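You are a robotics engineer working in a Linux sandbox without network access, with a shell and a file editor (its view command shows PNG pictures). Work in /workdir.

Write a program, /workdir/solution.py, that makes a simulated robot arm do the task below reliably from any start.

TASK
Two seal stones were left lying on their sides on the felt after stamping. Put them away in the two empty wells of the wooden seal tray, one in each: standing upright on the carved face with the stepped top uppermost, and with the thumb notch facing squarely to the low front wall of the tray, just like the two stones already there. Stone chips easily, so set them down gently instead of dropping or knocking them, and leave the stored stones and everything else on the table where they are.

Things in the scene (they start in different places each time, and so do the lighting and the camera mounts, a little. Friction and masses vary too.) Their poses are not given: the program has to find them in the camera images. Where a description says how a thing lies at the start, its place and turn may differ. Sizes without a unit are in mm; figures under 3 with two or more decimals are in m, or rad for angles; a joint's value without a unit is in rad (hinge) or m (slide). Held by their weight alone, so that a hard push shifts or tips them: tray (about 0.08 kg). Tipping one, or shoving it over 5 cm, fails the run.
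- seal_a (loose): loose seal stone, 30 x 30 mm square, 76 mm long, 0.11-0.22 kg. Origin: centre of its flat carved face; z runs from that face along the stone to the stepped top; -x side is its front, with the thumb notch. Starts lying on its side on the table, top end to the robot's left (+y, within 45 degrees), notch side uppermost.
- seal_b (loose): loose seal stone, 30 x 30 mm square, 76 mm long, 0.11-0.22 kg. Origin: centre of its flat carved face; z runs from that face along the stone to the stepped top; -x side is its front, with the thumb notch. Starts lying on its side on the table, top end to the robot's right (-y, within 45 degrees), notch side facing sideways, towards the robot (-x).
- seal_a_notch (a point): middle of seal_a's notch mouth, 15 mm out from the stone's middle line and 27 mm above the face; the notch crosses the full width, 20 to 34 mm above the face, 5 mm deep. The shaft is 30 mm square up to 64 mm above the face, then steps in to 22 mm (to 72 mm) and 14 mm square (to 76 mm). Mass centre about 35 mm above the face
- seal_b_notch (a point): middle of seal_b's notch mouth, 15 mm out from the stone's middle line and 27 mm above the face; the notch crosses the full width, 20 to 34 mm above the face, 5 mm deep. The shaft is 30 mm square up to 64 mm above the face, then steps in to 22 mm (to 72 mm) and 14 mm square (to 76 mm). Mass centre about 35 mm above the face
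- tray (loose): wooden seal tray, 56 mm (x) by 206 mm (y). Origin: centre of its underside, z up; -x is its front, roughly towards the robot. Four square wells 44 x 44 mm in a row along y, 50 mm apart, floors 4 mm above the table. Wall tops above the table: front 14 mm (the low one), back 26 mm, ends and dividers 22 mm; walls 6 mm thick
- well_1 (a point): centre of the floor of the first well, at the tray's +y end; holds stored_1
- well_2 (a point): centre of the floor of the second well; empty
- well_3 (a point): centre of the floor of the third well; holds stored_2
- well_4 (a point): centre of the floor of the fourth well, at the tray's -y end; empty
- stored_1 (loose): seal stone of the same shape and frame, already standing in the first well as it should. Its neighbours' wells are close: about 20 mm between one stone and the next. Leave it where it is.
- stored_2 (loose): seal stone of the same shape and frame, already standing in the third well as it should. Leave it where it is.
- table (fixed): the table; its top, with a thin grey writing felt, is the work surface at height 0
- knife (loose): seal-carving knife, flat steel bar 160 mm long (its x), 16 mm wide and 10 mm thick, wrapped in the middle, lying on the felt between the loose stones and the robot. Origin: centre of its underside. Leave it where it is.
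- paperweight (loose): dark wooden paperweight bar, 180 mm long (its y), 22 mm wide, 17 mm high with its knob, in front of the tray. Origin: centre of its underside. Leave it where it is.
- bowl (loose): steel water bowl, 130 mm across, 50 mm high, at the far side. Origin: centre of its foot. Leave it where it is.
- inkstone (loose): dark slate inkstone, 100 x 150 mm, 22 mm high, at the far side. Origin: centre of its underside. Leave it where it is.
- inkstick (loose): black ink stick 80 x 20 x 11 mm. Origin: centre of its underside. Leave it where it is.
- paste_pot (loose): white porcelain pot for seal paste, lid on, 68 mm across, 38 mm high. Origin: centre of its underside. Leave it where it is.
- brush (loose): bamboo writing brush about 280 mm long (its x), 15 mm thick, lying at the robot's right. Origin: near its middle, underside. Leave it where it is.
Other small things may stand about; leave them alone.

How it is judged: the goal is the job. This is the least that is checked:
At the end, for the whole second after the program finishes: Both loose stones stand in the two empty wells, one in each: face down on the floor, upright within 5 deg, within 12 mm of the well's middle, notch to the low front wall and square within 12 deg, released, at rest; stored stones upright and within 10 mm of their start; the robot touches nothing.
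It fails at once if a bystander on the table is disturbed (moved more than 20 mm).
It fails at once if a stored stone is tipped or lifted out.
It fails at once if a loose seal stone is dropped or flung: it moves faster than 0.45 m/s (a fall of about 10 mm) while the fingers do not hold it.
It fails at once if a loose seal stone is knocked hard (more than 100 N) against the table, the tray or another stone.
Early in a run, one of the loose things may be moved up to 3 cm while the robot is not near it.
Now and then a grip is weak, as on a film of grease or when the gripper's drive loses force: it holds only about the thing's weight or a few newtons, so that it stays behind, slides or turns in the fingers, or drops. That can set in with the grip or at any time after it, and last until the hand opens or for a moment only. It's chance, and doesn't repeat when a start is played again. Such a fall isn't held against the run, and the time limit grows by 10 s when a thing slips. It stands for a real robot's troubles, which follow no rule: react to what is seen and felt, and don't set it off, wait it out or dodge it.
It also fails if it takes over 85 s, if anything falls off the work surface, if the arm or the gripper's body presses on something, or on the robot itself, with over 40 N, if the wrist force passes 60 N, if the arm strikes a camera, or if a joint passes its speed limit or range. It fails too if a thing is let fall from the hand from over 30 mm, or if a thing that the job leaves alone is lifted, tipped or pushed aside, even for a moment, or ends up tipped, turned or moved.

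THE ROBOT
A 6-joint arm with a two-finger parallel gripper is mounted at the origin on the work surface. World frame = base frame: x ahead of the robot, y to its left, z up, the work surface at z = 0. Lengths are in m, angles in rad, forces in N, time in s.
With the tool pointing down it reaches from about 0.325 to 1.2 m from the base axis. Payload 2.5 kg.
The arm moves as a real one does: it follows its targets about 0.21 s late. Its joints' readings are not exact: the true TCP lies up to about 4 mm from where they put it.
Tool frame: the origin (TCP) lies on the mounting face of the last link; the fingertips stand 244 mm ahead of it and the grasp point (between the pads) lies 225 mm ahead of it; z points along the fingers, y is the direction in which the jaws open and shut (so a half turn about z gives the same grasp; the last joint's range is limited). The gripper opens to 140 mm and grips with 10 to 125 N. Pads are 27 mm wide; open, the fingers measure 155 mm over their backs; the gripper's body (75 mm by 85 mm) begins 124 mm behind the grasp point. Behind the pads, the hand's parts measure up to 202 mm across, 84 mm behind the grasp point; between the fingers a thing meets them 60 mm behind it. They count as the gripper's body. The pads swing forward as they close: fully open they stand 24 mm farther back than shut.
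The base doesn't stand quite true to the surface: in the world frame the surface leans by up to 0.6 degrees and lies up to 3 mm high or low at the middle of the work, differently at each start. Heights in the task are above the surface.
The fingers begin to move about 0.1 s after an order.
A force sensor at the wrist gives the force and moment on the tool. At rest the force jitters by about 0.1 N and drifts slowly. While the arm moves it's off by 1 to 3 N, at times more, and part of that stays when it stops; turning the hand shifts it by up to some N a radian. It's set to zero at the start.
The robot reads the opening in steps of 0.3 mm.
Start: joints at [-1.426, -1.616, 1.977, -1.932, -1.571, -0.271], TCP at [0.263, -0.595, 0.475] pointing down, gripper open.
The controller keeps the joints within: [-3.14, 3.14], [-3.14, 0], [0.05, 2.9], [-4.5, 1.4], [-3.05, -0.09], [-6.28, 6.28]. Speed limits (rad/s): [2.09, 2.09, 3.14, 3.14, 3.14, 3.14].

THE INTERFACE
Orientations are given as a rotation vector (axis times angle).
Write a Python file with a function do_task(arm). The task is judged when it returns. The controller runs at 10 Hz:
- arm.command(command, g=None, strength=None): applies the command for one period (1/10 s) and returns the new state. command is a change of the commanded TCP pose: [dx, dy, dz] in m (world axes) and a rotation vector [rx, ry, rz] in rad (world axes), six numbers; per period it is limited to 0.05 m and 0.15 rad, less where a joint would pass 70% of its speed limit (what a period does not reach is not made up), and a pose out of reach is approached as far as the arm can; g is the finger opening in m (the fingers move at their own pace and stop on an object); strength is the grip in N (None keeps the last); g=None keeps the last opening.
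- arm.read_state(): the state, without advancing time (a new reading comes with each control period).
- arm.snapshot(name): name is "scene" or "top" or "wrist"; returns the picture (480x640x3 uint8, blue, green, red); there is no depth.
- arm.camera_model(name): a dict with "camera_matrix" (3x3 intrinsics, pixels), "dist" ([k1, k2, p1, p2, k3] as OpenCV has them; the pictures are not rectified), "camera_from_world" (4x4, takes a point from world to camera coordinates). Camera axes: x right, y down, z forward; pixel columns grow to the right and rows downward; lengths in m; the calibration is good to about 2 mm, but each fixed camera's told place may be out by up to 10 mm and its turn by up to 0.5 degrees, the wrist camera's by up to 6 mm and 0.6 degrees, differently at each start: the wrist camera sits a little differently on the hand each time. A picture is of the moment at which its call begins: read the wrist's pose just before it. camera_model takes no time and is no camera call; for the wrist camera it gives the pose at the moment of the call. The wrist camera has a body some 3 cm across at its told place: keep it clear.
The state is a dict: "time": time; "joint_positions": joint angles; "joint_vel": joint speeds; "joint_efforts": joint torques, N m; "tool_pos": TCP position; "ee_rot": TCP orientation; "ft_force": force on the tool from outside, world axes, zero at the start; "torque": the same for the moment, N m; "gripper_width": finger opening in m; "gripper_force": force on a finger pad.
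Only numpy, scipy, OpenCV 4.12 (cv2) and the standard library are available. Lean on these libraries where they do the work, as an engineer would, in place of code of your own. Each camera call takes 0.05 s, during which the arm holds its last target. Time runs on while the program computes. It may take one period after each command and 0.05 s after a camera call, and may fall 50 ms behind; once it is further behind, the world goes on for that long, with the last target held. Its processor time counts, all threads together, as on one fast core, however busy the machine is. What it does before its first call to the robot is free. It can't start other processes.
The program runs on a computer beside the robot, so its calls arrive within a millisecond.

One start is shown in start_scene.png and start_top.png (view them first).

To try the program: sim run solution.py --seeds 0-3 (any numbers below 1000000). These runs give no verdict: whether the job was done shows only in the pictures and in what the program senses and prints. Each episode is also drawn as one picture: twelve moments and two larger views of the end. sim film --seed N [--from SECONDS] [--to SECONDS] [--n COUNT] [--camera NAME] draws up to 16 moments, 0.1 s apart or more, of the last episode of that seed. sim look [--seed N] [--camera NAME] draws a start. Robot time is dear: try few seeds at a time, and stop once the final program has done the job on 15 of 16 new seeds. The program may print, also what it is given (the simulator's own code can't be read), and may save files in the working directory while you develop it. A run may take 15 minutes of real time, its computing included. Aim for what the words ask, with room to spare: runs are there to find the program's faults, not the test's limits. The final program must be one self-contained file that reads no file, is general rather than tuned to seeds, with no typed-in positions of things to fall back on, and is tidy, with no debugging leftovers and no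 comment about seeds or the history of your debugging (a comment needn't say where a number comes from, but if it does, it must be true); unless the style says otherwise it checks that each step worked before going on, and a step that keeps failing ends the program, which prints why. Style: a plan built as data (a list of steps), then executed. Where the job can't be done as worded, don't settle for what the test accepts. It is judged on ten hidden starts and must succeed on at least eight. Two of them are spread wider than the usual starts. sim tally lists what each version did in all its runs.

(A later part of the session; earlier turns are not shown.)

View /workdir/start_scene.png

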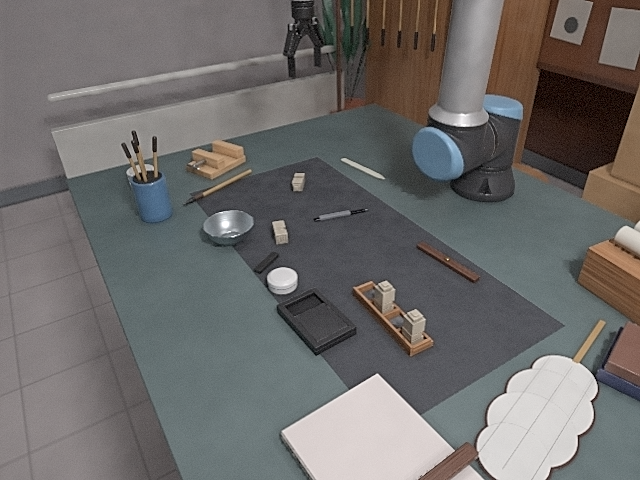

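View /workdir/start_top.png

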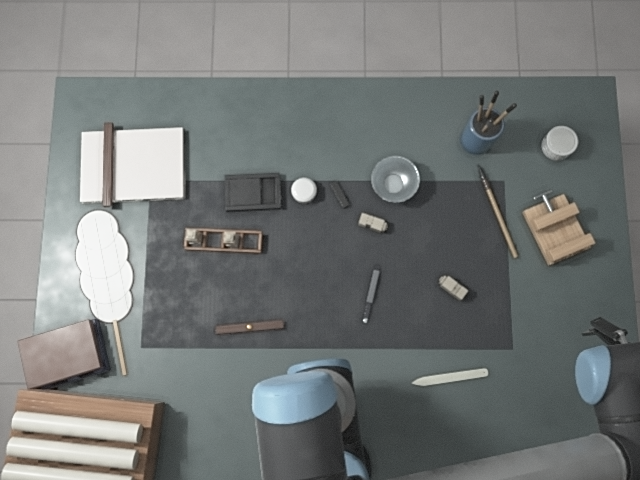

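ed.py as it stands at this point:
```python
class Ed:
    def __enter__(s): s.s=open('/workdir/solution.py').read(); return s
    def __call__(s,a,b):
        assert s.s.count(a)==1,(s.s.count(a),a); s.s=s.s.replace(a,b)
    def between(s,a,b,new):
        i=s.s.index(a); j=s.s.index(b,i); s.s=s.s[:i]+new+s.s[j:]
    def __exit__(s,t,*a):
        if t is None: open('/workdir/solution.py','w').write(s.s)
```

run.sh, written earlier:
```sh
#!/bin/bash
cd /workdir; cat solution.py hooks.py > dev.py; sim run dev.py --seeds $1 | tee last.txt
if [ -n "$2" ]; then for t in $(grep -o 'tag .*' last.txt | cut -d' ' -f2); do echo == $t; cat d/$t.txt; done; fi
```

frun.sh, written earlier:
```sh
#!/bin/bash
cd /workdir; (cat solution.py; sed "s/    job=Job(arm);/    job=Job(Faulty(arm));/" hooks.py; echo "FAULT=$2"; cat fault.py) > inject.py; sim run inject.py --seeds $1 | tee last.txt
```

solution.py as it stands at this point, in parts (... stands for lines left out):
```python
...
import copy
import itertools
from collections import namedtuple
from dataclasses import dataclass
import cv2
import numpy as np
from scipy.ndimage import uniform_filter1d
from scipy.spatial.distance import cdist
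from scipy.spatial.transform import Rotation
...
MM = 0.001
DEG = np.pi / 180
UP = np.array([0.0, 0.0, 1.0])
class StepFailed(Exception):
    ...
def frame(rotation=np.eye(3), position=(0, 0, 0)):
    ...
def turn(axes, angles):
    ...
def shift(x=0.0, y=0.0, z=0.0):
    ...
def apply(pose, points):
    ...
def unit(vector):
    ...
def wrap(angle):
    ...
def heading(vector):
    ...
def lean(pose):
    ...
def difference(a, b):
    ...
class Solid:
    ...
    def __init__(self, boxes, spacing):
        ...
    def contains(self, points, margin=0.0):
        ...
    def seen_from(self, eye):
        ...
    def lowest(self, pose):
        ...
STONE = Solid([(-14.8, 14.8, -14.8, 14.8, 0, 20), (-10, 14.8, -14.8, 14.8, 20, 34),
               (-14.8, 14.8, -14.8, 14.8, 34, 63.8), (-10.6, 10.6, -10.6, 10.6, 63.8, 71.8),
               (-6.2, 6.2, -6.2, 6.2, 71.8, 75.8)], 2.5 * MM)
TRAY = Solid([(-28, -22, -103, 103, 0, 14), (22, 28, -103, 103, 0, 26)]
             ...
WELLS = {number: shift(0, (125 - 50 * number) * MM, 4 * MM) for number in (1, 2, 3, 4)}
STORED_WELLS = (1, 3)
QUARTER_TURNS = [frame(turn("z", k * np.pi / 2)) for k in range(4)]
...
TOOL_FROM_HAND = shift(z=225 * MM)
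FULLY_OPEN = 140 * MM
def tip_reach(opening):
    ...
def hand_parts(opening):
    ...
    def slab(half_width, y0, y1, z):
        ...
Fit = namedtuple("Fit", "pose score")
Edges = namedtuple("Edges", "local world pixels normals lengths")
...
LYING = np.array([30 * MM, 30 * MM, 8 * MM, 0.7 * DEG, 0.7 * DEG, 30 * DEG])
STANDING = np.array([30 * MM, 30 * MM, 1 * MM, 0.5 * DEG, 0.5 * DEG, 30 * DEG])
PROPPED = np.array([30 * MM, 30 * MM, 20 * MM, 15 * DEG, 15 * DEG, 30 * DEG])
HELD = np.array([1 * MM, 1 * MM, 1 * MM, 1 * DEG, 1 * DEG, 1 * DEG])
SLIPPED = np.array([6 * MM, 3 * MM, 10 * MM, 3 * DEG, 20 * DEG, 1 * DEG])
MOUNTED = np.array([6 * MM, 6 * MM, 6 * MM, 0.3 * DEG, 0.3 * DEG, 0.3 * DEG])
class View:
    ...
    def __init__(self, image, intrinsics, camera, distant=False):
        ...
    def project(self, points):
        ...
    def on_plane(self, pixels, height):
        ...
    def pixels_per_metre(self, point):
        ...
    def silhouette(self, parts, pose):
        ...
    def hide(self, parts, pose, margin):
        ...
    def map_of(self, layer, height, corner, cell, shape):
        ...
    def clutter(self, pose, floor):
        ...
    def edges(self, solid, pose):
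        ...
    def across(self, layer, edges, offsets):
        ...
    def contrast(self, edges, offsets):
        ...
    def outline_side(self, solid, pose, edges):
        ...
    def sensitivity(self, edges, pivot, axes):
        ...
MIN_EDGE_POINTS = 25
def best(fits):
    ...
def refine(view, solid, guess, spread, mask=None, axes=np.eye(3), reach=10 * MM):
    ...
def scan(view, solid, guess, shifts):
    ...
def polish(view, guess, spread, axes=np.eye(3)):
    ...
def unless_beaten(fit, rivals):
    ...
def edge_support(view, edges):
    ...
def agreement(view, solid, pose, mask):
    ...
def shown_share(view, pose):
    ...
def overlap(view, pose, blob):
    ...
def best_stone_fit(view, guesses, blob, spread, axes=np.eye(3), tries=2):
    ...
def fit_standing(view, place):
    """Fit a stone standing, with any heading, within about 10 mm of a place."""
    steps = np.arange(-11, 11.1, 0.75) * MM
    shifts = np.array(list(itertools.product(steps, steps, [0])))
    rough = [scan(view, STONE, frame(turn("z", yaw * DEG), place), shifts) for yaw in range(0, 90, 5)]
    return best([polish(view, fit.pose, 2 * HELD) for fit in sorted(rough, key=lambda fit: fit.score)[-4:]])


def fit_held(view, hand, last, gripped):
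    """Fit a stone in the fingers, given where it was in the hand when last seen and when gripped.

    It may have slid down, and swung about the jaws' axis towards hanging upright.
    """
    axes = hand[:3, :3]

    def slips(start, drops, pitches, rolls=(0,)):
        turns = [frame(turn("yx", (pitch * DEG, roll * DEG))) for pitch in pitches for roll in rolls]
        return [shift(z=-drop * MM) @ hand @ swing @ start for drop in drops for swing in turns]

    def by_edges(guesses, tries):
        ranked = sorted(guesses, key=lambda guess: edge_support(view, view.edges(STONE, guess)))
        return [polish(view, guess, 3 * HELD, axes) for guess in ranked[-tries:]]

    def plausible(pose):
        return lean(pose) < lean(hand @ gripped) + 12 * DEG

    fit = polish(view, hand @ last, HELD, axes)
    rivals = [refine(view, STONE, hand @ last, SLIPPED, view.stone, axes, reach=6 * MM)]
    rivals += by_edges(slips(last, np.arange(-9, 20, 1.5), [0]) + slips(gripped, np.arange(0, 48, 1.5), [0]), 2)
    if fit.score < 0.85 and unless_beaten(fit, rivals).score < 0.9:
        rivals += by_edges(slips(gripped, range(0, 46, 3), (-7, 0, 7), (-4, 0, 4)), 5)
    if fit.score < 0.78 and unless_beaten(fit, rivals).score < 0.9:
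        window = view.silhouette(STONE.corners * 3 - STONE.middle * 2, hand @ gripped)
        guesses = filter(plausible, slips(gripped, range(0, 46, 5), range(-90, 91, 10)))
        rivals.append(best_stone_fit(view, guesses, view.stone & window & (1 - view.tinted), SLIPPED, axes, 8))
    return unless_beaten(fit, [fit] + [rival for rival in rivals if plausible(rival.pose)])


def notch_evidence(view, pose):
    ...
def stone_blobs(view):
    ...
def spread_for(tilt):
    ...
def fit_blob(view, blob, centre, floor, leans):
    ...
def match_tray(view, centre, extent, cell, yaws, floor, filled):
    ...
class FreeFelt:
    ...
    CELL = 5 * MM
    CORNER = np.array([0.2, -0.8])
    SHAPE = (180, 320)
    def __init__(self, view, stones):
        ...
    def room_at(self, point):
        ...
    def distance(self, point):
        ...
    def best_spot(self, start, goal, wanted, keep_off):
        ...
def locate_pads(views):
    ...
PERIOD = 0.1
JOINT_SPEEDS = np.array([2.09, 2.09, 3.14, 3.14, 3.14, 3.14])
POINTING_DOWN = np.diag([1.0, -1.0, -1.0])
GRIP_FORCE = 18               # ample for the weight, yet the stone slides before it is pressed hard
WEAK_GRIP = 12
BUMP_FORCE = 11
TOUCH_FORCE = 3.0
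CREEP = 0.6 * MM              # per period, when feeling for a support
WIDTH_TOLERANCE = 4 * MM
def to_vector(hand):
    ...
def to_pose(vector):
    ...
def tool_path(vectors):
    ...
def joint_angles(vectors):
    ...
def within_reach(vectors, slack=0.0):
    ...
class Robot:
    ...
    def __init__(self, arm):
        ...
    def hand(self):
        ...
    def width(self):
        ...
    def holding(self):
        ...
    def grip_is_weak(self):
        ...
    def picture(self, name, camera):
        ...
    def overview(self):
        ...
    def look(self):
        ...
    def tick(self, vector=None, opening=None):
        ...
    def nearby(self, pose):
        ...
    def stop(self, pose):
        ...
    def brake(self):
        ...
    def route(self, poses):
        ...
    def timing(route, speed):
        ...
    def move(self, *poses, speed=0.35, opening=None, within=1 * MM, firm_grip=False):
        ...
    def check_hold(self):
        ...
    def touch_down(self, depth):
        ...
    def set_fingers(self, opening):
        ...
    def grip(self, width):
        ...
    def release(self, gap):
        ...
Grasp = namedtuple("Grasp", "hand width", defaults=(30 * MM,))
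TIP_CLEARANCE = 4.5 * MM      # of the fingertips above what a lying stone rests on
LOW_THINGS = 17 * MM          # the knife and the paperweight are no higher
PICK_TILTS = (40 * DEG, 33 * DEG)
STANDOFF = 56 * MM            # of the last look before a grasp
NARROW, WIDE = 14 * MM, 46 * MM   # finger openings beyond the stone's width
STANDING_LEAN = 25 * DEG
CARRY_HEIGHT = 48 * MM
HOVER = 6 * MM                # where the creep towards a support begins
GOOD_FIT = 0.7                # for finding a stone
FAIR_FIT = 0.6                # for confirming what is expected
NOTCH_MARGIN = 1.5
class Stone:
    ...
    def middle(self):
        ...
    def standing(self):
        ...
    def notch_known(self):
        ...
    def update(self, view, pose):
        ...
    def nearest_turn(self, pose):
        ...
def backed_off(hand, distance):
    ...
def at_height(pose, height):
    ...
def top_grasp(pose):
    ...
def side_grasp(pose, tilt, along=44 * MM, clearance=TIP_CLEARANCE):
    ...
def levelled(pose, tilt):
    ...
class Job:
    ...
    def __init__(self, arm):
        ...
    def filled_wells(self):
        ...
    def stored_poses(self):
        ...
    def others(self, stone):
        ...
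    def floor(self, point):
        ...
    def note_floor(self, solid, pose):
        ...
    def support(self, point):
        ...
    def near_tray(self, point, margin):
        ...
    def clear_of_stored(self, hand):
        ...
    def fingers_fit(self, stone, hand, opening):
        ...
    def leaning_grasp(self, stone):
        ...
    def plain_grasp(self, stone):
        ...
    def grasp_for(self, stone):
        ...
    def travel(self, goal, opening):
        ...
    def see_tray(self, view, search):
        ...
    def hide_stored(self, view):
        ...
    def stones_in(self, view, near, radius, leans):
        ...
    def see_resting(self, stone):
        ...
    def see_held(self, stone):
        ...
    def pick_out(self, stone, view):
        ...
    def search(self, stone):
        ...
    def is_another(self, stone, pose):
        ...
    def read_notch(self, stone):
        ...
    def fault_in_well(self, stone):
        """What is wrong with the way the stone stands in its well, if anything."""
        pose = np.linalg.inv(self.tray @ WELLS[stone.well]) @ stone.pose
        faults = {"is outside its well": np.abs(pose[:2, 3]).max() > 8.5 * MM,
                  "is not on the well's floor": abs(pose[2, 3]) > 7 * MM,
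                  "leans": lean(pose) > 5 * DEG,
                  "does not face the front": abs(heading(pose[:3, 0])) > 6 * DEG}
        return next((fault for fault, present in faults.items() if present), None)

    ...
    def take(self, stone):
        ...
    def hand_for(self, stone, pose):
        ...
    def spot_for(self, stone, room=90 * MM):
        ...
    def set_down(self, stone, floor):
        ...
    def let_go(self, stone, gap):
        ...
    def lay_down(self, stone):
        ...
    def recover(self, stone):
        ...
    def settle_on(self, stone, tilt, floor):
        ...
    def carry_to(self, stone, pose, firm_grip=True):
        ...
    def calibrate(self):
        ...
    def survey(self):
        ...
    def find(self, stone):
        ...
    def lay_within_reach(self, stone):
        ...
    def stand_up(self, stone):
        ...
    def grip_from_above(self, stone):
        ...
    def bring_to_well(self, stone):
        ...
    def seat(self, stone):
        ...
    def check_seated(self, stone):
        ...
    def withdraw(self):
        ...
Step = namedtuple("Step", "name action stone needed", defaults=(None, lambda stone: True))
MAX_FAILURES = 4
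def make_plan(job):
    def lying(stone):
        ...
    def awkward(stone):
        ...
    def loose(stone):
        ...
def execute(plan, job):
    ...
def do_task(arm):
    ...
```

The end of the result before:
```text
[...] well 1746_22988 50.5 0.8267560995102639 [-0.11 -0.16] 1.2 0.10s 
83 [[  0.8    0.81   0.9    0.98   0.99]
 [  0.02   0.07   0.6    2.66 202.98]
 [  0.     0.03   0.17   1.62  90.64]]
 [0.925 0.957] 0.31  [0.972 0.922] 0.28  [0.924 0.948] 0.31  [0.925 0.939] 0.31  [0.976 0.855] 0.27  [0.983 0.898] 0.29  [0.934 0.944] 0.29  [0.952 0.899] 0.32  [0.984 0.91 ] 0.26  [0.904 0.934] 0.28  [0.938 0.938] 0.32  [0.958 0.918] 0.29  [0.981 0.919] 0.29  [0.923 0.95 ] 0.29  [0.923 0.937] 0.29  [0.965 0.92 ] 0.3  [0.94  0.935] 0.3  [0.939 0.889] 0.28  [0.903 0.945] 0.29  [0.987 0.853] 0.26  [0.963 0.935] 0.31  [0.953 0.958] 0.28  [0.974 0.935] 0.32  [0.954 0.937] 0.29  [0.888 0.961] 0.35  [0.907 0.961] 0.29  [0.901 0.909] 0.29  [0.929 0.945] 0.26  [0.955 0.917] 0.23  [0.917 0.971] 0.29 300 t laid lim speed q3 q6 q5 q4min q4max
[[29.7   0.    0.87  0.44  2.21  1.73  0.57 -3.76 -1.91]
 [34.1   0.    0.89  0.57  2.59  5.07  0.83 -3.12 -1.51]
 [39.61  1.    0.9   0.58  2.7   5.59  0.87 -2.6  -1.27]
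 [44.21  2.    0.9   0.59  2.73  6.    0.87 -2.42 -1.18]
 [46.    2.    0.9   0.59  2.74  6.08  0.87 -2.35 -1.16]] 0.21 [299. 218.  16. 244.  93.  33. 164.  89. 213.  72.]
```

```bash
cd /workdir; python3 - <<'E'
from ed import Ed
with Ed() as rep:
    rep.between('    """Fit a stone standing, with','def fit_held','''    """Fit a stone standing, with any heading, within about 10 mm of a place.

    It is scored on its upper part only, since a well would hide its foot.
    """
    steps = np.arange(-11, 11.1, 0.75) * MM
    shifts = np.array(list(itertools.product(steps, steps, [0])))
    rough = [scan(view, STONE, frame(turn("z", yaw * DEG), place), shifts) for yaw in range(0, 90, 5)]
    fits = []
    for guess in sorted(rough, key=lambda fit: fit.score)[-4:]:
        pose = polish(view, guess.pose, HELD * (2, 2, 1, 0.5, 0.5, 3)).pose
        edges = view.edges(STONE, pose)
        upper = Edges(*(values[edges.local[:, 2] > 35 * MM] for values in edges))
        top = view.silhouette(STONE.corners[3:], pose)
        coloured = cv2.countNonZero(top & view.stone) / max(cv2.countNonZero(top), 1)
        fits.append(Fit(pose, (2 * edge_support(view, upper) + 1) / 3 * coloured))
    return best(fits)


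''')
    rep("abs(heading(pose[:3, 0])) > 6 * DEG","abs(heading(pose[:3, 0])) > 7 * DEG")
E
export OPENBLAS_NUM_THREADS=1; python3 t9.py | grep well; ./frun.sh 13-15 "[('seat',1,8),('passage',3,8)]"
```

```text
well 2932_23812 40.5 0.883190933780016 [-0.91  0.22] -0.6 0.10s empty4 0.00
well 2932_23812 69.7 0.9006070107835212 [-1.93  1.8 ] 2.9 0.10s 
well 2932_23812 70.7 0.939908402336135 [-1.88  1.67] 1.5 0.10s 
well 3649_22667 24.1 0.862480026796247 [-0.33  0.17] -0.8 0.11s empty4 0.00
well 3649_22667 45.5 0.8415631912671495 [0.61 0.27] 0.8 0.11s 
well 4197_23329 21.1 0.9315352021398002 [ 0.26 -0.59] -1.2 0.11s empty4 0.00
well 4197_23329 44.9 0.9276530779936273 [ 0.25 -0.38] 0.7 0.11s 
well 5975_22994 28.4 0.9901780538500713 [-0.47 -0.95] 0.0 0.11s empty4 0.00
well 5975_22994 57.2 0.8695720998547835 [ 0.38 -0.33] 0.7 0.11s 
well 4699_22993 23.7 0.8730142887714035 [ 0.52 -0.25] 0.5 0.11s empty4 0.00
well 4699_22993 50.1 0.7938716171872212 [0.43 0.23] 0.4 0.11s 
well 1177_22979 21.6 0.9572805408140695 [1.78 0.18] 1.6 0.11s empty4 0.00
well 1177_22979 44.0 0.8936668390917321 [ 0.78 -0.1 ] 0.7 0.11s 
well 7627_23914 51.6 0.9231787558055761 [0.33 0.34] 0.6 0.10s empty4 0.00
well 1746_22988 23.3 0.9309887002511682 [ 0.33 -0.53] 0.1 0.11s empty4 0.00
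well 1746_22988 50.5 0.8282754862547513 [-0.07 -0.08] 1.0 0.10s 
seed 13: ran (95.07 s, 2.83 s of it while the program computed)
  peaks (forces smoothed over 0.04 s; joint_speed as a share of its limit): {'wrist_N': 24.28, 'joint_speed': 0.57}
  printed:
    tag 2226_24286
    inject [(0, 'seat', 7, 4), (1, 'passage', 5, 4)]
    16.1 s, well 2: grip it from above: the grip has gone weak
    49.3 s, well 4: bring it to its well: the stone slid out of the fingers
    Both stones stand in their wells (93.8 s).
seed 14: stopped at 85.00 s: out of time (85.0 s, 3.83 s of it while the program computed)
  peaks (forces smoothed over 0.04 s; joint_speed as a share of its limit): {'wrist_N': 24.63, 'joint_speed': 0.52}
  printed:
    tag 2932_24286
    inject [(0, 'seat', 8, 4), (1, 'passage', 6, 6)]
    43.0 s, well 4: lower it in: the stone slid out of the fingers
    51.0 s, well 4: find the stone: the stone is nowhere to be seen
seed 15: stopped at 85.00 s: out of time (85.0 s, 5.61 s of it while the program computed)
  peaks (forces smoothed over 0.04 s; joint_speed as a share of its limit): {'wrist_N': 16.51, 'joint_speed': 0.58}
  printed:
    tag 8983_24286
    inject [(0, 'seat', 4, 2), (1, 'passage', 6, 4)]
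    43.5 s, well 4: bring it to its well: the stone slid out of the fingers
    54.8 s, well 4: lay it within reach: the stone is not where it should be
    62.5 s, well 4: find the stone: the stone is nowhere to be seen
    70.2 s, well 4: find the stone: the stone is nowhere to be seen
    77.9 s, well 4: find the stone: the stone is nowhere to be seen
seed 13 drawn, picture: /workdir/pics/film_23_13.png
seed 14 drawn, picture: /workdir/pics/film_23_14.png
seed 15 drawn, picture: /workdir/pics/film_23_15.png
3 run
```

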